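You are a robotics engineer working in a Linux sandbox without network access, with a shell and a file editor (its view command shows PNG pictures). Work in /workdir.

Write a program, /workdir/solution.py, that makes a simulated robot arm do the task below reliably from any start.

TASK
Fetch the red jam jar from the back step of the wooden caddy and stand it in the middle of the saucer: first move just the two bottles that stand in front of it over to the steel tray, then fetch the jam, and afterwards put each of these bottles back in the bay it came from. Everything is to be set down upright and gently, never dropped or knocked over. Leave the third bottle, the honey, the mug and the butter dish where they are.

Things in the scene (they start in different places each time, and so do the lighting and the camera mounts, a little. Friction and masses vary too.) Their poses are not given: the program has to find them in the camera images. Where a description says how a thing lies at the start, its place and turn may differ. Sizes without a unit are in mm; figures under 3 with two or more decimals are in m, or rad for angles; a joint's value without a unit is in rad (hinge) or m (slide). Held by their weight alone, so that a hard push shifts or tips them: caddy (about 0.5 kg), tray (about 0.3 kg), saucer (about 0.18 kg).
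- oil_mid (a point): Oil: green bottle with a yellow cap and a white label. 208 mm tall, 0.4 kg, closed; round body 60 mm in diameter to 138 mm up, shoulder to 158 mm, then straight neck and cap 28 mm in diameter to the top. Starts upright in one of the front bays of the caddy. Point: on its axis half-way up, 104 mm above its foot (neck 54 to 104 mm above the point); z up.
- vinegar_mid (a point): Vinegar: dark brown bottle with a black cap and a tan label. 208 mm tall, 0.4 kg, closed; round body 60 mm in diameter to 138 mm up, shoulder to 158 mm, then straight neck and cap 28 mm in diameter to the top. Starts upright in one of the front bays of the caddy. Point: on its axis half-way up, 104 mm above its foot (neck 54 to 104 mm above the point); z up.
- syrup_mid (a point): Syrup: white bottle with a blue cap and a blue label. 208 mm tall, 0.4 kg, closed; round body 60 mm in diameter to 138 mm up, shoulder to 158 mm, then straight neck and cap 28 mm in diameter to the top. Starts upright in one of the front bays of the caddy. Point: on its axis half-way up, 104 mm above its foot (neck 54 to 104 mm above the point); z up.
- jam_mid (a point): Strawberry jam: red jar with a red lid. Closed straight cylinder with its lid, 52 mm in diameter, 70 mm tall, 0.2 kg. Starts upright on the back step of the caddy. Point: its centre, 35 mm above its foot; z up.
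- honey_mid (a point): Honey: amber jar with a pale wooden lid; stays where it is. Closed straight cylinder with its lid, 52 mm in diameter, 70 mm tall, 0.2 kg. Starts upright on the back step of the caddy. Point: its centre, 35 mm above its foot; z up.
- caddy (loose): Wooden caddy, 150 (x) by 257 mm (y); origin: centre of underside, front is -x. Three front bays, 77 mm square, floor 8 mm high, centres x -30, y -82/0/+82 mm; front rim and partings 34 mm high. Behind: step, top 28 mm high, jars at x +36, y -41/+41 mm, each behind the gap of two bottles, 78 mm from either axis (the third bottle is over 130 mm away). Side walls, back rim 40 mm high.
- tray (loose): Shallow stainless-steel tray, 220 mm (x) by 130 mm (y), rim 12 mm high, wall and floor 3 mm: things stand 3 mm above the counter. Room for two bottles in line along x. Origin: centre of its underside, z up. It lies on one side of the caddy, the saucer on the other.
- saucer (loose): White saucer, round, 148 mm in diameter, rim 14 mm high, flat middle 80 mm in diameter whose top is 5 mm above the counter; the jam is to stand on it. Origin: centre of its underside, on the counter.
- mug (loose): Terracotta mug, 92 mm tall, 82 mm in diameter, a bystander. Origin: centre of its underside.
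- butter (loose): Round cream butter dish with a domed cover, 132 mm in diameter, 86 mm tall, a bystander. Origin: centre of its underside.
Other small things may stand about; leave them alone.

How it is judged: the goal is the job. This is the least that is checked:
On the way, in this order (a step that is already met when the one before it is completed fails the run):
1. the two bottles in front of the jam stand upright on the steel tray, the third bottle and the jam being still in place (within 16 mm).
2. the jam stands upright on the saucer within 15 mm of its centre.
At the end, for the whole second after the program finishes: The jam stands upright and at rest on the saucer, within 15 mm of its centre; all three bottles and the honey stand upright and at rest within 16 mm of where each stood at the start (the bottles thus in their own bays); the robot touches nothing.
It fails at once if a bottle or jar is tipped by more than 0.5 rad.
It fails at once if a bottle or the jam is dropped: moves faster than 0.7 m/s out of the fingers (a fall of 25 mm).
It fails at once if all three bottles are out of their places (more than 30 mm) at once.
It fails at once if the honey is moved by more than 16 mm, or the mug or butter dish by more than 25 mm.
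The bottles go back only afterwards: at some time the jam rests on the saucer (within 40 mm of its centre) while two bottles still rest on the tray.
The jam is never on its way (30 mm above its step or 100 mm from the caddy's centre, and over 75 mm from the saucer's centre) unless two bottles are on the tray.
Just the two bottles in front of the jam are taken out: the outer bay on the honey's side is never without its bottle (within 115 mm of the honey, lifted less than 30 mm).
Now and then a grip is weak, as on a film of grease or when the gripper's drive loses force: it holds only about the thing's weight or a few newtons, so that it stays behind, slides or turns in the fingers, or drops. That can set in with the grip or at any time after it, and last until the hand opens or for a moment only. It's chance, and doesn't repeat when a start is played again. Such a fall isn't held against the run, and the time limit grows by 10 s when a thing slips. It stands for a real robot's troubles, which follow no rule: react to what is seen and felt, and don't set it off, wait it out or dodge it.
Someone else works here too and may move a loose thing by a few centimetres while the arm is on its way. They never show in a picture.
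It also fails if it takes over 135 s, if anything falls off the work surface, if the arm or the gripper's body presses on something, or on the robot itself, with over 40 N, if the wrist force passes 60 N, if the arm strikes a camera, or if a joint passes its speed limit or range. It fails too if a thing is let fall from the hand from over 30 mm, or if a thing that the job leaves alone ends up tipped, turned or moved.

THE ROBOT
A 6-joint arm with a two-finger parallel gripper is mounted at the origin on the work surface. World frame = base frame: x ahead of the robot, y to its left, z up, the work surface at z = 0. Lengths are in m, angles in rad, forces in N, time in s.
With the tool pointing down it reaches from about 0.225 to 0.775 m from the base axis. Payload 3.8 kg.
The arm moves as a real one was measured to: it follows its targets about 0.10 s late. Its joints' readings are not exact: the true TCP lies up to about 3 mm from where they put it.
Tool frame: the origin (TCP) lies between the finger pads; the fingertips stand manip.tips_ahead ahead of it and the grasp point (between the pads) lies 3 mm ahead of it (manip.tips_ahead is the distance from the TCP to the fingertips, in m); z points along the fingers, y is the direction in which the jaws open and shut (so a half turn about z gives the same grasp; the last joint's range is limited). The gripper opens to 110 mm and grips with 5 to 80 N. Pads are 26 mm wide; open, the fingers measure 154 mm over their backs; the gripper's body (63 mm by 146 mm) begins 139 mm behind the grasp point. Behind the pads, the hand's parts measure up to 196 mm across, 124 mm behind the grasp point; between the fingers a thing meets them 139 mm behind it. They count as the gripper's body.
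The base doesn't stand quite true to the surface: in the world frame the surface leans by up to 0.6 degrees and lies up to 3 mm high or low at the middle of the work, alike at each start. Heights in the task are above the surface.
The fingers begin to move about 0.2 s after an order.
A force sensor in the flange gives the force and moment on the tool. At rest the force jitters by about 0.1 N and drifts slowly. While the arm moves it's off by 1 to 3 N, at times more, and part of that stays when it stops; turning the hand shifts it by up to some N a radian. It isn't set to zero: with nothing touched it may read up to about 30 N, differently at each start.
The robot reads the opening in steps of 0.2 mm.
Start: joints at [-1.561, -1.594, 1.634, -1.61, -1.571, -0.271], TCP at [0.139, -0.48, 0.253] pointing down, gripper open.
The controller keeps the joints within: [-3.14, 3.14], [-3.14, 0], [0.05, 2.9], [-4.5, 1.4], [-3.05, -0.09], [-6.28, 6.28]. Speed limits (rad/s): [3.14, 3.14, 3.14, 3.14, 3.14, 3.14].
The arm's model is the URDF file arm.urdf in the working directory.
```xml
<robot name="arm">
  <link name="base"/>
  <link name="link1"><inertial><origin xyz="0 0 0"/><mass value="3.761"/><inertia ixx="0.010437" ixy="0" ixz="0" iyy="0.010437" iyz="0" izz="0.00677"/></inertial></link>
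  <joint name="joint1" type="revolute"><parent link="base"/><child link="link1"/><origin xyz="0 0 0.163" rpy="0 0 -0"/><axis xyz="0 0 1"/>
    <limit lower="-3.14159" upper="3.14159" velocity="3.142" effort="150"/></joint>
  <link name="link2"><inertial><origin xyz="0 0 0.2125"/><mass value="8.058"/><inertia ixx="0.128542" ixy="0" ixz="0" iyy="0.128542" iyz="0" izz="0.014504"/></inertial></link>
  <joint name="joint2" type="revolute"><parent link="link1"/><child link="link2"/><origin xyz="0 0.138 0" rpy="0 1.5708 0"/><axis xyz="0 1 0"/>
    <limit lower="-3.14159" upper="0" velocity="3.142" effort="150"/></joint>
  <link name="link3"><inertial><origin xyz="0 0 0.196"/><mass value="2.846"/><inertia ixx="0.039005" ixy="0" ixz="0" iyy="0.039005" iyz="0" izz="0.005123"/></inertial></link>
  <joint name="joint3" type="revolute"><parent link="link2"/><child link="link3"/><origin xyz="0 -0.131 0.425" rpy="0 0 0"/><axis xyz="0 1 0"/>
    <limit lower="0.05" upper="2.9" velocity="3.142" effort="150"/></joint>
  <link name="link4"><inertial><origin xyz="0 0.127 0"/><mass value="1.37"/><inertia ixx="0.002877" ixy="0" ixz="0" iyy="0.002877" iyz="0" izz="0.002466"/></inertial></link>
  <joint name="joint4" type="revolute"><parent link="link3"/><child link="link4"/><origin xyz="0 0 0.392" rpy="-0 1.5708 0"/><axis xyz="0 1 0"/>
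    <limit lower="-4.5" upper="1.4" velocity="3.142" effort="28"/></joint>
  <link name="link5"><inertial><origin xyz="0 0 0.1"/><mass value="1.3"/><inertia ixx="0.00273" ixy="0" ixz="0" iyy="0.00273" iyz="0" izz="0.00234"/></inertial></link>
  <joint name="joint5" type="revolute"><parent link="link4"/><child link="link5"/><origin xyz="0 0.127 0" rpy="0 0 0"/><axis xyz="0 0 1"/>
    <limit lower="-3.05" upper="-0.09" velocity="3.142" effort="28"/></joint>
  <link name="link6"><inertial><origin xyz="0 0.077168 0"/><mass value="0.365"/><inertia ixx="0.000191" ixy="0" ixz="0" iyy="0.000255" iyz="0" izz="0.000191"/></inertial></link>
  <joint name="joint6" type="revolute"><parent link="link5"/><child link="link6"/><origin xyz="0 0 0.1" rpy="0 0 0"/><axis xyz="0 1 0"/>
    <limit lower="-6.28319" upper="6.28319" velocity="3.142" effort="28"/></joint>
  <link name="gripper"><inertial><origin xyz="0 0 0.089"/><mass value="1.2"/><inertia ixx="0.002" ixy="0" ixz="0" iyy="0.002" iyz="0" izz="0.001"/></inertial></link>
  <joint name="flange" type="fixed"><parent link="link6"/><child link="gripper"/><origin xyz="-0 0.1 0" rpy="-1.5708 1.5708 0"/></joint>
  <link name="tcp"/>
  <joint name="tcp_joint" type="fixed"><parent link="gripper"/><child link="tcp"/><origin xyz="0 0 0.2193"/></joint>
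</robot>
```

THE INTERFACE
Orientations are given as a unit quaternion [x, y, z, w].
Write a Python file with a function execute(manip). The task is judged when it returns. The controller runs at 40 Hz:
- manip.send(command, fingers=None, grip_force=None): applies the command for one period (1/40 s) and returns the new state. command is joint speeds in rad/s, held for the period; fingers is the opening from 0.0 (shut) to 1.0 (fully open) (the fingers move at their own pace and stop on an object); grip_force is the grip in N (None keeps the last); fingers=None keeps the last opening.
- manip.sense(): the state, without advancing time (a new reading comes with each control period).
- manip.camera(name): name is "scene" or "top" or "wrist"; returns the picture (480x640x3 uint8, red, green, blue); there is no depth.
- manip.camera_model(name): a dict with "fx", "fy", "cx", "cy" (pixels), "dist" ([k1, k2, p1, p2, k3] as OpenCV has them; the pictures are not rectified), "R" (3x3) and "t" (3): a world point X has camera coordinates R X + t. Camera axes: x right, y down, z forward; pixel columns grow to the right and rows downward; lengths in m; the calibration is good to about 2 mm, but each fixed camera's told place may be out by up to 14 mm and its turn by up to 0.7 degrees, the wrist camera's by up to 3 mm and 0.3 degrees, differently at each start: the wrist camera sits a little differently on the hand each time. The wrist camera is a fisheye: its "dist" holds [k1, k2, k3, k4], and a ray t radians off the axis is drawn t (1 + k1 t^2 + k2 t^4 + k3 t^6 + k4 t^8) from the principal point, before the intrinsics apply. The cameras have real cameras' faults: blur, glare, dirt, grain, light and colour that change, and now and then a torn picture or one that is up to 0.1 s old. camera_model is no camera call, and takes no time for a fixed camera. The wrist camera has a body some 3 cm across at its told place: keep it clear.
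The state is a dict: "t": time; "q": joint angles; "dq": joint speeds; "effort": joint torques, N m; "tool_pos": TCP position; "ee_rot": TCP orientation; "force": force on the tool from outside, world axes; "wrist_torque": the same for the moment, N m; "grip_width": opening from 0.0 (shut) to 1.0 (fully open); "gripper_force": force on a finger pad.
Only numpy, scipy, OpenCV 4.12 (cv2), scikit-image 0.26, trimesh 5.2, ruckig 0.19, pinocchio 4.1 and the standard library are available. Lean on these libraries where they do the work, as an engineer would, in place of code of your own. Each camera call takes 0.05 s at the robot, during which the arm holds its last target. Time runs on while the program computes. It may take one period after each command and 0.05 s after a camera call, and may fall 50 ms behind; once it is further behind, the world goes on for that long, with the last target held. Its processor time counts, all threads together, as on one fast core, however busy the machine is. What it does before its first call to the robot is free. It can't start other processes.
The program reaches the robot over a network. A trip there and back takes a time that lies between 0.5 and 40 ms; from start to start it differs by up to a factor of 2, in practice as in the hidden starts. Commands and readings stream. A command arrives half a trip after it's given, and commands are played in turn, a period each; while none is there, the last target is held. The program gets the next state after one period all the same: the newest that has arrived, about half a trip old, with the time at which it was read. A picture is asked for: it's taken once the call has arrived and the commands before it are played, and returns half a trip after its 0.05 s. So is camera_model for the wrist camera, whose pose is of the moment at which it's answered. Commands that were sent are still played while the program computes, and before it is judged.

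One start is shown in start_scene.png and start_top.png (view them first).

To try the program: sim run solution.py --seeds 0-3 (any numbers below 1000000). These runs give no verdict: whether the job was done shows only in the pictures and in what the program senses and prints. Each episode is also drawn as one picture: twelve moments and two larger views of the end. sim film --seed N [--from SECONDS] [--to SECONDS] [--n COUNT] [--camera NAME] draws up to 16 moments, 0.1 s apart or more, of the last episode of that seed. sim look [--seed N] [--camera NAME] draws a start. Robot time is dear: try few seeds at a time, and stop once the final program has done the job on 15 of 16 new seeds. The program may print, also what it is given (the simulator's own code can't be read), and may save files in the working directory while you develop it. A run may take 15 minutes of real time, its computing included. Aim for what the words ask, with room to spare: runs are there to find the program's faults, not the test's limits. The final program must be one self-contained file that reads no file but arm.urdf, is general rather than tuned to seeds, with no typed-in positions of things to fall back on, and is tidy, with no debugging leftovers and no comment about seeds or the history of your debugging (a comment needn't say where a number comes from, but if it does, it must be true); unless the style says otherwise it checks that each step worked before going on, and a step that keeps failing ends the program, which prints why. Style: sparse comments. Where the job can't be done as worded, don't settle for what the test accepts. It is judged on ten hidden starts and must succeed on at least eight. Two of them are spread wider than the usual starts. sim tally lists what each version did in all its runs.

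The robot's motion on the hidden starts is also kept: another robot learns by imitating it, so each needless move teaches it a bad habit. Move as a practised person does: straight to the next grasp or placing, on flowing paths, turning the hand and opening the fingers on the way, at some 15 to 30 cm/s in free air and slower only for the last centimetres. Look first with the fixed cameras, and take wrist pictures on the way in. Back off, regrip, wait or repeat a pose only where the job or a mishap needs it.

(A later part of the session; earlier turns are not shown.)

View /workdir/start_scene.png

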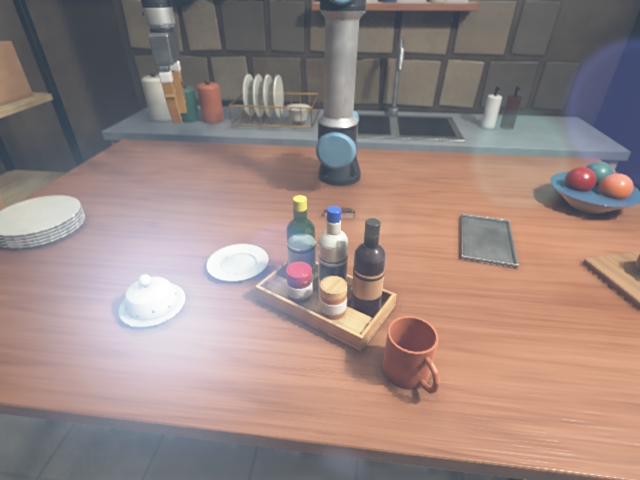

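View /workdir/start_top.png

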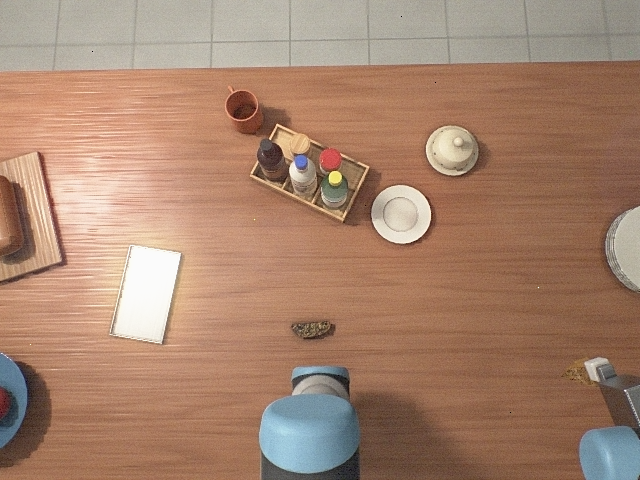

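```bash
cd /workdir; cat > dev/vision.py <<'E'
"""Fetch the jam from behind two bottles, stand it on the saucer, and put the bottles back."""
from dataclasses import dataclass

import cv2
import numpy as np
import pinocchio as pin
from scipy.interpolate import BSpline
from scipy.optimize import minimize
from scipy.spatial.transform import Rotation

UP = np.array([0.0, 0.0, 1.0])


class Failure(Exception):
    pass


def rot_z(angle):
    c, s = np.cos(angle), np.sin(angle)
    return np.array([[c, -s, 0.0], [s, c, 0.0], [0.0, 0.0, 1.0]])


def wrap(angle):
    return (angle + np.pi) % (2 * np.pi) - np.pi


# ---------------------------------------------------------------- shapes

def circle(r, z, step=0.006):
    """Edge samples: rows of point and tangent."""
    a = np.linspace(0, 2 * np.pi, max(24, int(2 * np.pi * r / step)), endpoint=False)
    c, s = np.cos(a), np.sin(a)
    return np.c_[r * c, r * s, np.full_like(a, z), -s, c, np.zeros_like(a)]


def line(a, b, step=0.008):
    a, b = np.array(a, float), np.array(b, float)
    length = np.linalg.norm(b - a)
    n = max(2, int(length / step))
    points = a + np.outer((np.arange(n) + 0.5) / n, b - a)
    return np.c_[points, np.tile((b - a) / length, (n, 1))]


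def rectangle(hx, hy, z, z_front=None):
    zf = z if z_front is None else z_front
    return np.vstack([line((-hx, -hy, zf), (-hx, hy, zf)), line((hx, -hy, z), (hx, hy, z)),
                      line((-hx, -hy, z), (hx, -hy, z)), line((-hx, hy, z), (hx, hy, z))])


@dataclass
class Shape:
    edges: np.ndarray       # the outline, for the search over the whole counter, comes from these too
    outline: np.ndarray = None
    cylinders: tuple = ()   # radius, bottom, top
    boxes: tuple = ()       # low corner, high corner
    round: bool = True


BOTTLE = Shape(np.vstack([circle(0.014, 0.208, 0.003), circle(0.030, 0.138), circle(0.030, 0.0)]),
               outline=circle(0.014, 0.208),
               cylinders=((0.030, 0.0, 0.138), (0.014, 0.160, 0.208)))
JAR = Shape(np.vstack([circle(0.026, 0.070, 0.004), circle(0.026, 0.0)]), outline=circle(0.026, 0.070),
            cylinders=((0.026, 0.0, 0.070),))
MUG = Shape(np.vstack([circle(0.041, 0.092), circle(0.036, 0.092), circle(0.041, 0.0)]),
            outline=circle(0.039, 0.092), cylinders=((0.041, 0.0, 0.092),))
BUTTER = Shape(circle(0.066, 0.010), outline=circle(0.066, 0.010), cylinders=((0.047, 0.010, 0.045),))
SAUCER = Shape(np.vstack([circle(0.074, 0.013), circle(0.041, 0.005, 0.012)]), outline=circle(0.074, 0.013))
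TRAY = Shape(np.vstack([rectangle(0.110, 0.065, 0.012), rectangle(0.110, 0.065, 0.0)]),
             outline=rectangle(0.109, 0.064, 0.010),
             boxes=(((-0.110, -0.065, 0.0), (0.110, 0.065, 0.012)),), round=False)
CADDY = Shape(np.vstack([rectangle(0.075, 0.1285, 0.040, 0.034), rectangle(0.0685, 0.1215, 0.040, 0.034),
                         rectangle(0.075, 0.1285, 0.0), line((0.009, -0.12, 0.028), (0.009, 0.12, 0.028))]
                        + [line((-0.068, y, 0.034), (0.008, y, 0.034)) for y in (-0.0435, -0.0385, 0.0385, 0.0435)]),
              outline=np.vstack([rectangle(0.075, 0.1285, 0.038), rectangle(0.069, 0.122, 0.038)]),
              boxes=(((-0.075, -0.1285, 0.0), (0.075, 0.1285, 0.028)),), round=False)
BAYS = np.array([[-0.030, y, 0.008] for y in (-0.082, 0.0, 0.082)])
STEP_PLACES = np.array([[0.036, y, 0.028] for y in (-0.041, 0.041)])


class Thing:
    """A shape with a pose; `base` is the thing it stands on, and moves with."""

    def __init__(self, name, shape, pos=(0, 0, 0), base=None):
        self.name, self.shape, self.base = name, shape, base
        self.pos, self.rot = np.array(pos, float), np.eye(3)

    @property
    def yaw(self):
        return np.arctan2(self.rot[1, 0], self.rot[0, 0])

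    def to_world(self, local):
        return self.pos + np.asarray(local) @ self.rot.T

    def to_local(self, world):
        return (np.asarray(world) - self.pos) @ self.rot

    def contour(self, eye):
        """Edges and silhouette lines as seen from `eye`: points and tangents."""
        parts = [self.shape.edges]
        ex, ey, _ = self.to_local(eye)
        for r, z0, z1 in self.shape.cylinders:
            if np.hypot(ex, ey) > 3 * r:
                for side in (-1, 1):
                    a = np.arctan2(ey, ex) + side * np.arccos(r / np.hypot(ex, ey))
                    parts.append(line((r * np.cos(a), r * np.sin(a), z0), (r * np.cos(a), r * np.sin(a), z1)))
        edges = np.vstack(parts)
        return self.to_world(edges[:, :3]), edges[:, 3:] @ self.rot.T

    def hides(self, points, eye, skin=0.001):
        p = self.to_local(points)
        d = self.to_local(eye) - p
        d[np.abs(d) < 1e-9] = 1e-9
        hidden = np.zeros(len(p), bool)
        for r, z0, z1 in self.shape.cylinders:
            ta, tb = (z0 + skin - p[:, 2]) / d[:, 2], (z1 - skin - p[:, 2]) / d[:, 2]
            lo, hi = np.maximum(np.minimum(ta, tb), 0), np.minimum(np.maximum(ta, tb), 1)
            t = np.clip(-(p[:, :2] * d[:, :2]).sum(1) / (d[:, :2] ** 2).sum(1), lo, hi)
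            hidden |= (lo < hi) & (np.hypot(*(p[:, :2] + t[:, None] * d[:, :2]).T) < r - skin / 2)
        for low, high in self.shape.boxes:
            ta, tb = (np.add(low, skin) - p) / d, (np.subtract(high, skin) - p) / d
            hidden |= np.maximum(np.minimum(ta, tb).max(1), 0) < np.minimum(np.maximum(ta, tb).min(1), 1)
        return hidden


def shift_things(things, pivot, twist):
    turn = Rotation.from_rotvec(twist[3:]).as_matrix()
    for thing in things:
        thing.pos = pivot + turn @ (thing.pos - pivot) + twist[:3]
        thing.rot = turn @ thing.rot


# ---------------------------------------------------------------- vision

def edge_field(lab, valid=None):
    """Colour edges as double-angle vectors: raw, and saturating above the picture's own grain."""
    gx, gy = cv2.Sobel(lab, cv2.CV_32F, 1, 0), cv2.Sobel(lab, cv2.CV_32F, 0, 1)
    weights = np.array([[1.0, 4.0, 4.0]], np.float32)
    xx, yy, xy = (cv2.transform(a * b, weights) for a, b in ((gx, gx), (gy, gy), (gx, gy)))
    power = xx + yy
    sample = power[::4, ::4] if valid is None else power[::4, ::4][valid[::4, ::4] > 0]
    gain = 1 / (power + 6 * np.median(sample) + 100)
    if valid is not None:
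        gain *= valid
    a, b = xx - yy, 2 * xy
    return cv2.merge([a, b, power]), cv2.merge([a * gain, b * gain])


def sample(field, u, v, mode=cv2.INTER_LINEAR):
    return cv2.remap(field, u.astype(np.float32, copy=False), v.astype(np.float32, copy=False), mode)


class View:
    """A picture with the camera that took it."""

    def __init__(self, image, model, fisheye=False):
        self.R, self.t = np.asarray(model["R"]), np.asarray(model["t"])
        self.eye = -self.R.T @ self.t
        self.focal, self.centre = np.array([model["fx"], model["fy"]]), np.array([model["cx"], model["cy"]])
        self.dist, self.fisheye = np.asarray(model["dist"]), fisheye
        self.lab = cv2.GaussianBlur(cv2.cvtColor(image, cv2.COLOR_RGB2LAB).astype(np.float32), (5, 5), 0.9)

    def find_edges(self, blind=()):
        """`blind` holds point sets whose hulls cover what is to be ignored."""
        self.valid = np.zeros(self.lab.shape[:2], np.uint8)
        self.valid[3:-3, 3:-3] = 1
        for points in blind:
            cv2.fillConvexPoly(self.valid, cv2.convexHull(self.project(points).round().astype(np.int32)), 0)
        self.raw, self.field = edge_field(self.lab, self.valid)
        self.soft = cv2.GaussianBlur(self.field, (7, 7), 1.3)
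        return self

    def project(self, points):
        c = points @ self.R.T + self.t
        k = self.dist
        if self.fisheye:
            rho = np.hypot(c[:, 0], c[:, 1]) + 1e-9
            a = np.arctan2(rho, c[:, 2])
            xy = c[:, :2] * (a * np.polyval([k[3], k[2], k[1], k[0], 1], a * a) / rho)[:, None]
        else:
            x, y = (c[:, :2] / np.maximum(c[:, 2:], 1e-3)).T
            r2 = x * x + y * y
            radial = np.polyval([k[4], k[1], k[0], 1], r2)
            xy = np.c_[x * radial + 2 * k[2] * x * y + k[3] * (r2 + 2 * x * x),
                       y * radial + 2 * k[3] * x * y + k[2] * (r2 + 2 * y * y)]
        return xy * self.focal + self.centre

    def sees(self, uv):
        return sample(self.valid, uv[:, :1], uv[:, 1:], cv2.INTER_NEAREST)[:, 0] > 0

    def colour(self, points):
        uv = self.project(points)
        return np.median(sample(self.lab, uv[:, :1], uv[:, 1:])[:, 0], axis=0)


class Contour:
    """The unhidden edges of a rigid group in one view, and how they shift along the twists in `axes`."""

    def __init__(self, view, group, scene, pivot, axes):
        points, tangents = map(np.vstack, zip(*(thing.contour(view.eye) for thing in group)))
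        hidden = np.any([thing.hides(points, view.eye) for thing in scene], axis=0)
        if hidden.sum() > len(points) - 8:
            raise LookupError
        points, tangents = points[~hidden], tangents[~hidden]
        moves = [tangents] + [axis[:3] + (points - pivot) @ pin.skew(axis[3:]).T for axis in axes]
        uv = view.project(np.vstack([points] + [points + 1e-4 * move for move in moves])).reshape(-1, len(points), 2)
        self.view, self.uv = view, uv[0]
        along, self.flow = (uv[1] - uv[0]) / 1e-4, (uv[2:] - uv[0]) / 1e-4
        angle = np.arctan2(along[:, 0], -along[:, 1])
        self.normal = np.c_[np.cos(angle), np.sin(angle)]
        self.double = np.c_[np.cos(2 * angle), np.sin(2 * angle)].astype(np.float32)
        self.weight = np.minimum(np.hypot(*along.T) / np.median(np.hypot(*along.T)), 1).astype(np.float32)

    def best_step(self, steps, most=140):
        """The step, among those offered, that lays the contour on the most edges."""
        pick = slice(None, None, -(-len(self.uv) // most))
        steps32, flow, uv = (a.astype(np.float32) for a in (steps, self.flow[:, pick], self.uv[pick]))
        seen = sample(self.view.soft, uv[:, 0] + steps32 @ flow[..., 0], uv[:, 1] + steps32 @ flow[..., 1])
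        return steps[np.argmax(seen.reshape(len(steps), -1) @ (self.double[pick] * self.weight[pick, None]).ravel())]

    def fine_step(self, window, prior, offset):
        """A robust least-squares step towards the nearest edges."""
        d = np.arange(-4, 4.1, 0.5)
        u, v = (self.uv[:, i, None] + self.normal[:, i, None] * d for i in (0, 1))
        raw = sample(self.view.raw, u, v)
        power = (raw[..., :2] * self.double[:, None]).sum(2) + raw[..., 2]
        match = (sample(self.view.field, u, v) * self.double[:, None]).sum(2)[:, 1:-1]
        left, mid, right = power[:, :-2], power[:, 1:-1], power[:, 2:]
        merit = ((mid > left) & (mid >= right)) * np.maximum(match, 0) * np.exp(-0.5 * (d[1:-1] / window) ** 2)
        at = np.arange(len(u)), merit.argmax(1)
        error = d[1:-1][at[1]] + 0.25 * (right - left)[at] / np.maximum((2 * mid - left - right)[at], 1e-3) * (merit[at] > 0)
        jac = (self.flow * self.normal).sum(2).T
        weighted = jac.T * (0.1 * merit[at] * self.weight)
        info = weighted @ jac + np.diag(1 / np.square(prior))
        step = np.linalg.solve(info, weighted @ error - offset / np.square(prior))
        return step, np.sqrt(np.diag(np.linalg.inv(info)))

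    def support(self):
        """How well the contour lies on edges, 0 to 1, and the share of it that is in sight."""
        seen = self.view.sees(self.uv) * self.weight
        match = (sample(self.view.field, self.uv[:, :1], self.uv[:, 1:])[:, 0] * self.double).sum(1)
        return float(match @ seen / (seen.sum() + 3)), float(seen.sum() / self.weight.sum())


@dataclass
class Match:
    score: float = 0.0
    in_sight: float = 0.0
    sigma: np.ndarray = None


def grid(*spans):
    ticks = [np.arange(-round(half / step), round(half / step) + 1) * step for half, step in spans]
    return np.stack(np.meshgrid(*ticks, indexing="ij"), -1).reshape(-1, len(spans))


def align(view, group, scene, pivot, axes, grids, prior):
    """Move a rigid group along `axes` until it matches the picture: grid searches, then least squares."""
    try:
        for steps in grids:
            twist = Contour(view, group, scene, pivot, axes).best_step(steps) @ axes
            shift_things(group, pivot, twist)
            pivot = pivot + twist[:3]
        offset = np.zeros(len(axes))
        for window in (2.5, 1.5, 1.2):
            step, sigma = Contour(view, group, scene, pivot, axes).fine_step(window, prior, offset)
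            shift_things(group, pivot, step @ axes)
            pivot, offset = pivot + (step @ axes)[:3], offset + step
        return Match(*Contour(view, group, scene, pivot, axes[:0]).support(), sigma)
    except LookupError:
        return Match()


ON_COUNTER = np.eye(6)[[0, 1, 5, 2]]


def locate(view, thing, scene, reach):
    """Find a standing thing, together with what stands on it, within `reach` of where it is believed to be."""
    group = [thing] + [other for other in scene if other.base is thing]
    turn = 0.0 if thing.shape.round else 1.0
    step = np.clip(2.2 * np.linalg.norm(view.eye - thing.pos) / view.focal[0], 0.004, 0.006)
    grids = [grid((reach, step), (reach, step), (turn * 4 * reach, 0.06), (0, 1)),
             grid((0.006, 0.002), (0.006, 0.002), (turn * 0.04, 0.02), (0, 1))]
    height = thing.pos[2]
    match = align(view, group, scene, thing.pos.copy(), ON_COUNTER, grids, [0.02, 0.02, 0.1 * turn + 1e-4, 0.004])
    match.dz = thing.pos[2] - height
    shift_things(group, thing.pos, np.r_[0, 0, height - thing.pos[2], 0, 0, 0])
    return match


CELL = 0.003
AREA_X, AREA_Y = np.arange(0.12, 0.95, CELL), np.arange(-0.70, 0.70, CELL)


def plan_edges(view, z):
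    """Edges in the picture as laid flat on the plane at height z; rows run along x, columns along y."""
    coarse = np.stack(np.meshgrid(AREA_X[::4], AREA_Y[::4], [z], indexing="ij"), -1)[:, :, 0]
    uv = view.project(coarse.reshape(-1, 3)).reshape(*coarse.shape[:2], 2).astype(np.float32)
    uv = cv2.warpAffine(uv, np.eye(2, 3) * 4, (len(AREA_Y), len(AREA_X)), borderMode=cv2.BORDER_REPLICATE)
    flat = cv2.remap(view.lab, uv, None, cv2.INTER_LINEAR, borderMode=cv2.BORDER_REPLICATE)
    return edge_field(flat, cv2.remap(view.valid, uv, None, cv2.INTER_NEAREST))[1]


def outline_scores(field, outline, yaw):
    points, tangents = outline[:, :3] @ rot_z(yaw).T, outline[:, 3:] @ rot_z(yaw).T
    half = int(np.abs(points[:, :2]).max() / CELL) + 2
    cells = (points[:, :2] / CELL).round().astype(int) + half
    angle = 2 * np.arctan2(tangents[:, 1], -tangents[:, 0])
    kernel = np.zeros((2 * half + 1, 2 * half + 1, 2), np.float32)
    np.add.at(kernel, (cells[:, 0], cells[:, 1]), np.c_[np.cos(angle), np.sin(angle)] / len(points))
    return sum(cv2.filter2D(field[..., i], -1, kernel[..., i], borderType=cv2.BORDER_CONSTANT) for i in (0, 1))


def candidates(views, shape, allowed, count):
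    """The likeliest places and turns for a shape anywhere on the counter, allowing for the cameras' errors."""
    fields = [cv2.GaussianBlur(plan_edges(view, shape.outline[0, 2]), (5, 5), 0.8) for view in views]
    yaws = [0.0] if shape.round else np.arange(-1.1, 1.11, 0.1)
    slack = np.ones((11, 11), np.uint8)
    scores = np.array([sum(cv2.dilate(outline_scores(f, shape.outline, yaw), slack) for f in fields) for yaw in yaws])
    best = cv2.blur(scores.max(0), (5, 5)) * allowed
    for _ in range(count):
        i, j = np.unravel_index(best.argmax(), best.shape)
        yield np.array([AREA_X[i], AREA_Y[j], 0.0]), yaws[scores[:, i, j].argmax()]
        cv2.circle(best, (int(j), int(i)), int(0.05 / CELL), 0, -1)


def place_group(thing, scene, pos, yaw):
    group = [thing] + [other for other in scene if other.base is thing]
    shift_things(group, thing.pos.copy(), np.r_[pos - thing.pos, 0, 0, wrap(yaw - thing.yaw)])


def search_counter(views, thing, scene, allowed, count=3):
    """Put a thing where the fixed cameras agree on it; returns the best view's score and each view's pose."""
    trials = []
    for pos, yaw in candidates(views, thing.shape, allowed, count):
        found = []
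        for view in views:
            place_group(thing, scene, pos, yaw)
            match = locate(view, thing, scene, 0.03)
            found.append((max(match.score, 0.01) * min(1, 2 * match.in_sight + 0.01), *thing.pos, thing.yaw))
        trials.append(np.array(found))
    found = max(trials, key=lambda f: np.square(f[:, 0]).sum())
    mean = np.average(found[:, 1:], axis=0, weights=found[:, 0] ** 3)
    place_group(thing, scene, mean[:3], mean[3])
    search_counter.log = [t[:, 0].round(2).tolist() for t in trials]
    return found
E
cat > dev/t1.py <<'E'
import pickle,time,sys
from vision import *
cv2.setNumThreads(1)
def draw(img,view,scene,z=3):
    im=cv2.resize(img,None,fx=z,fy=z,interpolation=cv2.INTER_CUBIC)
    for t in scene:
        try: c=Contour(view,[t],scene,t.pos,np.zeros((0,6)))
        except LookupError: continue
        for (u,v),s in zip(c.uv,view.sees(c.uv)):
            if s: cv2.circle(im,(int((u+.5)*z),int((v+.5)*z)),1,(0,255,255),-1)
    return im
if __name__=='__main__':
  for i in range(20):
    d=pickle.load(open('../data/s%02d.pkl'%i,'rb'))
    t0=time.time()
    views=[View(d[n][0],d[n+'_m']).find_edges() for n in('top','scene')]
    caddy=Thing('caddy',CADDY)
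    scene=[caddy]+[Thing('b',BOTTLE,p,caddy) for p in BAYS]+[Thing('j',JAR,p,caddy) for p in STEP_PLACES]
    X,Y=np.meshgrid(AREA_X,AREA_Y,indexing='ij')
    allowed=((np.hypot(X,Y)<0.92)&(np.hypot(X,Y)>.22)&(abs(Y)<.6)).astype(np.float32)
    print('seed',i)
    for t in [caddy,Thing('tray',TRAY),Thing('saucer',SAUCER),Thing('butter',BUTTER),Thing('mug',MUG)]:
        if t is not caddy: scene.append(t)
        f=search_counter(views,t,scene,allowed)
        allowed=allowed*(np.hypot(X-t.pos[0],Y-t.pos[1])>.11)
        print('  ',t.name,t.pos[:2].round(3),round(t.yaw,2),((f[0,1:]-f[1,1:])*1000).round(0),search_counter.log)
    print('  time',time.time()-t0)
    if i==10:
        ims=[]
        for v,n in zip(views,('top','scene')):
            for t in scene:
                if t.base is None: locate(v,t,scene,.03)
            ims.append(draw(d[n][0],v,scene)[250:1200,200:1700])
        cv2.imwrite('z.png',np.vstack(ims)[...,::-1])
E
cd dev; OMP_NUM_THREADS=1 python t1.py
```

View /workdir/dev/z.png

```text
seed 0
   caddy [ 0.63  -0.065] -0.14 [23.  3.  0. -5.] [[0.68, 0.43], [0.68, 0.14], [0.17, 0.11]]
   tray [0.513 0.254] 0.04 [27. -2.  0.  2.] [[0.88, 0.47], [0.88, 0.33], [0.54, 0.47]]
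   saucer [ 0.364 -0.234] -0.0 [32.  7.  0.  0.] [[0.84, 0.48], [0.55, 0.28], [0.84, 0.18]]
   butter [ 0.662 -0.305] -0.0 [25.  5.  0.  0.] [[0.92, 0.63], [0.92, 0.6], [0.23, 0.34]]
   mug [0.702 0.308] -0.0 [26. -3.  0. -0.] [[0.64, 0.39], [0.54, 0.01], [0.42, 0.24]]
  time 1.843693494796753
seed 1
   caddy [0.64  0.108] 0.03 [-16.  19.   0.  -4.] [[0.65, 0.67], [0.18, 0.67], [0.11, 0.08]]
   tray [0.504 0.406] 0.18 [-34.  26.   0.  12.] [[0.85, 0.59], [0.81, 0.47], [0.45, 0.59]]
   saucer [ 0.542 -0.367] -0.0 [-26.  16.   0.  -0.] [[0.83, 0.75], [0.52, 0.43], [0.36, 0.43]]
   butter [ 0.685 -0.251] 0.0 [-23.  18.   0.  -0.] [[0.91, 0.82], [0.38, 0.82], [0.91, 0.27]]
   mug [0.702 0.338] 0.0 [-25.  23.   0.  -0.] [[0.72, 0.71], [0.32, 0.32], [0.56, 0.39]]
  time 1.750187873840332
seed 2
   caddy [ 0.679 -0.075] -0.49 [18. -7.  0. -4.] [[0.58, 0.63], [0.19, 0.23], [0.58, 0.62]]
   tray [0.426 0.168] -0.16 [ 8. -5.  0. -2.] [[0.74, 0.85], [0.71, 0.77], [0.69, 0.85]]
   saucer [ 0.586 -0.307] 0.0 [  9. -15.   0.  -0.] [[0.76, 0.75], [0.44, 0.46], [0.76, 0.75]]
   butter [ 0.813 -0.453] 0.0 [ 16. -19.   0.  -0.] [[0.85, 0.8], [0.24, 0.16], [0.3, 0.8]]
   mug [0.725 0.259] -0.0 [14. -1.  0. -0.] [[0.55, 0.67], [0.2, 0.41], [0.09, 0.2]]
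  time 1.8195579051971436
seed 3
   caddy [ 0.665 -0.116] 0.17 [ -4. -12.   0.   3.] [[0.66, 0.67], [0.06, 0.08], [0.03, 0.04]]
   tray [0.439 0.285] 0.16 [-12.  -4.   0.  -8.] [[0.88, 0.8], [0.78, 0.8], [0.8, 0.61]]
   saucer [ 0.523 -0.359] 0.0 [ -3. -15.   0.  -0.] [[0.8, 0.69], [0.53, 0.43], [0.54, 0.43]]
   butter [ 0.773 -0.399] -0.0 [  2. -17.   0.   0.] [[0.9, 0.8], [0.9, 0.8], [0.3, 0.22]]
   mug [0.769 0.371] 0.0 [-5. -7.  0. -0.] [[0.62, 0.71], [0.15, 0.19], [0.16, 0.27]]
  time 1.652059555053711
seed 4
   caddy [0.588 0.059] -0.44 [ -0.   1.   0. -26.] [[0.65, 0.6], [0.65, 0.6], [0.12, 0.12]]
   tray [ 0.398 -0.331] -0.0 [  3.  13.   0. -16.] [[0.82, 0.84], [0.82, 0.84], [0.58, 0.75]]
   saucer [0.379 0.428] 0.0 [15. -4.  0. -0.] [[0.86, 0.76], [0.53, 0.45], [0.53, 0.45]]
   butter [ 0.682 -0.281] 0.0 [-0.  8.  0.  0.] [[0.91, 0.77], [0.91, 0.77], [0.91, 0.77]]
   mug [0.677 0.301] -0.0 [ 5. -6.  0.  0.] [[0.57, 0.73], [0.41, 0.28], [0.53, 0.36]]
  time 1.7605102062225342
seed 5
   caddy [0.66 0.01] -0.33 [-4.  3.  0. -1.] [[0.66, 0.47], [0.66, 0.47], [0.19, 0.14]]
   tray [0.423 0.327] 0.06 [  4.   9.   0. -19.] [[0.86, 0.54], [0.86, 0.54], [0.51, 0.5]]
   saucer [ 0.57  -0.355] 0.0 [-3. 11.  0.  0.] [[0.78, 0.65], [0.56, 0.34], [0.56, 0.33]]
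   butter [ 0.708 -0.231] 0.0 [-4.  6.  0. -0.] [[0.9, 0.69], [0.0, 0.38], [0.9, 0.7]]
   mug [0.691 0.295] -0.0 [-2.  1.  0. -0.] [[0.67, 0.42], [0.44, 0.13], [0.35, 0.05]]
  time 1.6608214378356934
seed 6
   caddy [ 0.667 -0.026] -0.46 [-10.  -2.   0.  -4.] [[0.54, 0.55], [0.54, 0.55], [0.32, 0.29]]
   tray [ 0.561 -0.3  ] 0.11 [-10.  -2.   0.   3.] [[0.69, 0.7], [0.6, 0.68], [0.63, 0.6]]
   saucer [0.506 0.182] -0.0 [-9. -2.  0. -0.] [[0.78, 0.71], [0.42, 0.38], [0.42, 0.38]]
   butter [0.787 0.176] -0.0 [-6. -3.  0.  0.] [[0.85, 0.78], [0.46, 0.16], [0.85, 0.78]]
   mug [ 0.784 -0.191] -0.0 [-5. -3.  0. -0.] [[0.47, 0.56], [0.21, 0.16], [0.39, 0.41]]
  time 1.6547839641571045
seed 7
   caddy [0.503 0.042] -0.08 [  5. -10.   0.  10.] [[0.71, 0.69], [0.5, 0.69], [0.41, 0.35]]
   tray [0.303 0.285] -0.18 [  6. -20.   0.  25.] [[0.79, 0.81], [0.71, 0.81], [0.44, 0.81]]
   saucer [ 0.376 -0.225] -0.0 [ 16. -10.   0.  -0.] [[0.83, 0.79], [0.55, 0.41], [0.56, 0.41]]
   butter [ 0.661 -0.284] -0.0 [15. -8.  0.  0.] [[0.91, 0.79], [0.91, 0.79], [0.39, 0.33]]
   mug [0.691 0.316] -0.0 [ 2. -9.  0.  0.] [[0.67, 0.66], [0.56, 0.01], [0.42, 0.38]]
  time 1.6877741813659668
seed 8
   caddy [0.61  0.078] -0.02 [-15.  -7.   0.  10.] [[0.71, 0.64], [0.17, 0.64], [0.39, 0.33]]
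   tray [ 0.524 -0.358] -0.14 [-14. -11.   0.   8.] [[0.84, 0.76], [0.73, 0.76], [0.77, 0.55]]
   saucer [0.428 0.202] -0.0 [-25.  -2.   0.   0.] [[0.85, 0.7], [0.57, 0.42], [0.52, 0.42]]
   butter [ 0.722 -0.168] -0.0 [-10.  -9.   0.   0.] [[0.93, 0.78], [0.93, 0.78], [0.28, 0.29]]
   mug [0.652 0.316] 0.0 [-21.  -1.   0.   0.] [[0.49, 0.58], [0.58, 0.01], [0.18, 0.52]]
  time 1.63201904296875
seed 9
   caddy [0.643 0.022] 0.03 [ 21.   1.   0. -15.] [[0.5, 0.66], [0.5, 0.2], [0.08, 0.07]]
   tray [ 0.563 -0.322] 0.15 [15. -3.  0. -0.] [[0.75, 0.66], [0.74, 0.61], [0.42, 0.66]]
   saucer [0.471 0.361] 0.0 [21.  2.  0.  0.] [[0.47, 0.73], [0.35, 0.45], [0.36, 0.38]]
   butter [0.676 0.274] -0.0 [24. -0.  0. -0.] [[0.7, 0.75], [0.29, 0.75], [0.18, 0.27]]
   mug [ 0.715 -0.356] 0.0 [19. -2.  0.  0.] [[0.47, 0.66], [0.44, 0.01], [0.11, 0.22]]
  time 1.6386420726776123
seed 10
   caddy [0.685 0.005] -0.15 [ -6. -11.   0.  -8.] [[0.65, 0.69], [0.11, 0.07], [0.54, 0.69]]
   tray [0.441 0.32 ] 0.02 [-4. -9.  0. 19.] [[0.81, 0.84], [0.81, 0.84], [0.72, 0.62]]
   saucer [ 0.484 -0.401] 0.0 [ -5. -10.   0.   0.] [[0.82, 0.74], [0.54, 0.45], [0.82, 0.74]]
   butter [ 0.694 -0.324] 0.0 [-3. -8.  0. -0.] [[0.92, 0.78], [0.92, 0.78], [0.92, 0.78]]
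   mug [0.753 0.264] 0.0 [ -3. -12.   0.  -0.] [[0.71, 0.75], [0.16, 0.28], [0.46, 0.01]]
  time 1.6089162826538086
seed 11
   caddy [ 0.611 -0.044] -0.64 [-9.  9.  0.  2.] [[0.49, 0.62], [0.47, 0.62], [0.06, 0.1]]
   tray [ 0.508 -0.43 ] -0.06 [-9. 11.  0.  3.] [[0.77, 0.64], [0.6, 0.64], [0.7, 0.4]]
   saucer [0.367 0.2  ] 0.0 [-11.  11.   0.   0.] [[0.38, 0.48], [0.1, 0.76], [0.38, 0.41]]
   butter [0.68  0.334] -0.0 [-10.  10.   0.  -0.] [[0.67, 0.76], [0.3, 0.28], [0.67, 0.76]]
   mug [ 0.681 -0.314] -0.0 [-8. 11.  0.  0.] [[0.66, 0.73], [0.24, 0.26], [0.23, 0.19]]
  time 1.6348161697387695
seed 12
   caddy [0.638 0.061] 0.06 [-7.  5.  0. 14.] [[0.63, 0.6], [0.36, 0.6], [0.14, 0.1]]
   tray [0.415 0.268] -0.18 [-18.  11.   0.   9.] [[0.88, 0.81], [0.49, 0.79], [0.88, 0.54]]
   saucer [ 0.508 -0.267] -0.0 [-12.   2.   0.   0.] [[0.81, 0.72], [0.52, 0.42], [0.53, 0.42]]
   butter [ 0.675 -0.273] 0.0 [-8.  2.  0. -0.] [[0.9, 0.8], [0.9, 0.8], [0.13, 0.22]]
   mug [0.698 0.313] 0.0 [-13.  10.   0.  -0.] [[0.67, 0.67], [0.43, 0.05], [0.5, 0.01]]
  time 1.6273202896118164
seed 13
   caddy [0.567 0.048] 0.39 [21.  5.  0. 11.] [[0.57, 0.61], [0.11, 0.11], [0.09, 0.09]]
   tray [0.474 0.326] 0.04 [10. 12.  0. -6.] [[0.82, 0.75], [0.82, 0.73], [0.46, 0.73]]
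   saucer [ 0.444 -0.265] 0.0 [16.  2.  0. -0.] [[0.79, 0.73], [0.45, 0.49], [0.79, 0.73]]
   butter [0.702 0.328] -0.0 [18.  9.  0. -0.] [[0.83, 0.76], [0.4, 0.76], [0.83, 0.59]]
   mug [ 0.648 -0.27 ] 0.0 [18.  2.  0.  0.] [[0.52, 0.56], [0.3, 0.18], [0.12, 0.22]]
  time 1.693401575088501
seed 14
   caddy [0.563 0.039] 0.37 [ 2.  9.  0. -4.] [[0.65, 0.45], [0.08, 0.08], [0.11, 0.05]]
   tray [0.348 0.386] 0.07 [-7.  7.  0. -1.] [[0.84, 0.54], [0.66, 0.54], [0.8, 0.47]]
   saucer [ 0.478 -0.195] 0.0 [-4.  4.  0. -0.] [[0.8, 0.66], [0.58, 0.4], [0.58, 0.4]]
   butter [0.623 0.365] -0.0 [-1.  8.  0.  0.] [[0.87, 0.68], [0.87, 0.68], [0.87, 0.68]]
   mug [ 0.659 -0.272] 0.0 [-4.  5.  0. -0.] [[0.61, 0.35], [0.36, 0.19], [0.29, 0.19]]
  time 1.6295955181121826
seed 15
   caddy [ 0.601 -0.026] -0.16 [-0.  4.  0.  0.] [[0.64, 0.67], [0.14, 0.07], [0.08, 0.08]]
   tray [0.423 0.195] 0.11 [-9.  9.  0. -0.] [[0.91, 0.82], [0.91, 0.82], [0.52, 0.57]]
   saucer [ 0.515 -0.31 ] 0.0 [-1. -2.  0.  0.] [[0.85, 0.76], [0.57, 0.45], [0.85, 0.76]]
   butter [ 0.681 -0.296] 0.0 [ 3.  0.  0. -0.] [[0.91, 0.83], [0.91, 0.83], [0.0, 0.53]]
   mug [0.678 0.33 ] 0.0 [-4.  9.  0. -0.] [[0.78, 0.7], [0.35, 0.01], [0.15, 0.27]]
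  time 1.6642646789550781
seed 16
   caddy [0.668 0.07 ] 0.19 [-18. -20.   0.  -6.] [[0.55, 0.66], [0.12, 0.66], [0.04, 0.06]]
   tray [0.392 0.265] -0.14 [-30. -17.   0. -26.] [[0.82, 0.76], [0.42, 0.76], [0.82, 0.35]]
   saucer [ 0.568 -0.306] -0.0 [-25. -30.   0.   0.] [[0.79, 0.78], [0.51, 0.36], [0.16, 0.78]]
   butter [0.722 0.418] 0.0 [-21. -16.   0.  -0.] [[0.82, 0.68], [0.25, 0.33], [0.82, 0.28]]
   mug [ 0.712 -0.346] 0.0 [-26. -33.   0.  -0.] [[0.58, 0.52], [0.37, 0.16], [0.05, 0.28]]
  time 1.6845617294311523
seed 17
   caddy [ 0.644 -0.004] 0.14 [-24.  10.   0.  -6.] [[0.68, 0.66], [0.11, 0.66], [0.36, 0.31]]
   tray [0.364 0.216] 0.17 [-24.  15.   0.  -8.] [[0.86, 0.84], [0.46, 0.84], [0.86, 0.62]]
   saucer [ 0.438 -0.379] 0.0 [-25.  12.   0.   0.] [[0.8, 0.73], [0.57, 0.4], [0.35, 0.73]]
   butter [0.667 0.309] -0.0 [-21.   9.   0.   0.] [[0.9, 0.79], [0.38, 0.33], [0.9, 0.79]]
   mug [ 0.661 -0.266] 0.0 [-24.  10.   0.  -0.] [[0.69, 0.64], [0.57, 0.01], [0.24, 0.39]]
  time 1.679565191268921
seed 18
   caddy [ 0.654 -0.016] -0.35 [-5. -0.  0.  7.] [[0.62, 0.66], [0.24, 0.19], [0.34, 0.36]]
   tray [0.415 0.264] 0.17 [-18.   1.   0.   1.] [[0.85, 0.76], [0.44, 0.76], [0.85, 0.67]]
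   saucer [ 0.495 -0.364] -0.0 [-11.  -7.   0.   0.] [[0.75, 0.67], [0.51, 0.5], [0.51, 0.49]]
   butter [0.701 0.34 ] -0.0 [-10.   1.   0.  -0.] [[0.8, 0.79], [0.0, 0.12], [0.8, 0.79]]
   mug [ 0.687 -0.289] 0.0 [-11.  -4.   0.   0.] [[0.64, 0.68], [0.28, 0.24], [0.23, 0.22]]
  time 1.6487669944763184
seed 19
   caddy [0.49  0.118] -0.29 [15. 11.  0.  7.] [[0.73, 0.64], [0.72, 0.19], [0.45, 0.3]]
   tray [ 0.4   -0.321] 0.12 [22. 14.  0. -6.] [[0.8, 0.84], [0.46, 0.84], [0.8, 0.63]]
   saucer [0.302 0.354] 0.0 [21.  8.  0. -0.] [[0.84, 0.7], [0.59, 0.43], [0.58, 0.43]]
   butter [0.667 0.314] 0.0 [18. 10.  0. -0.] [[0.89, 0.7], [0.25, 0.47], [0.89, 0.48]]
   mug [ 0.692 -0.287] -0.0 [18. 15.  0.  0.] [[0.72, 0.64], [0.53, 0.4], [0.72, 0.64]]
  time 1.7172572612762451
```

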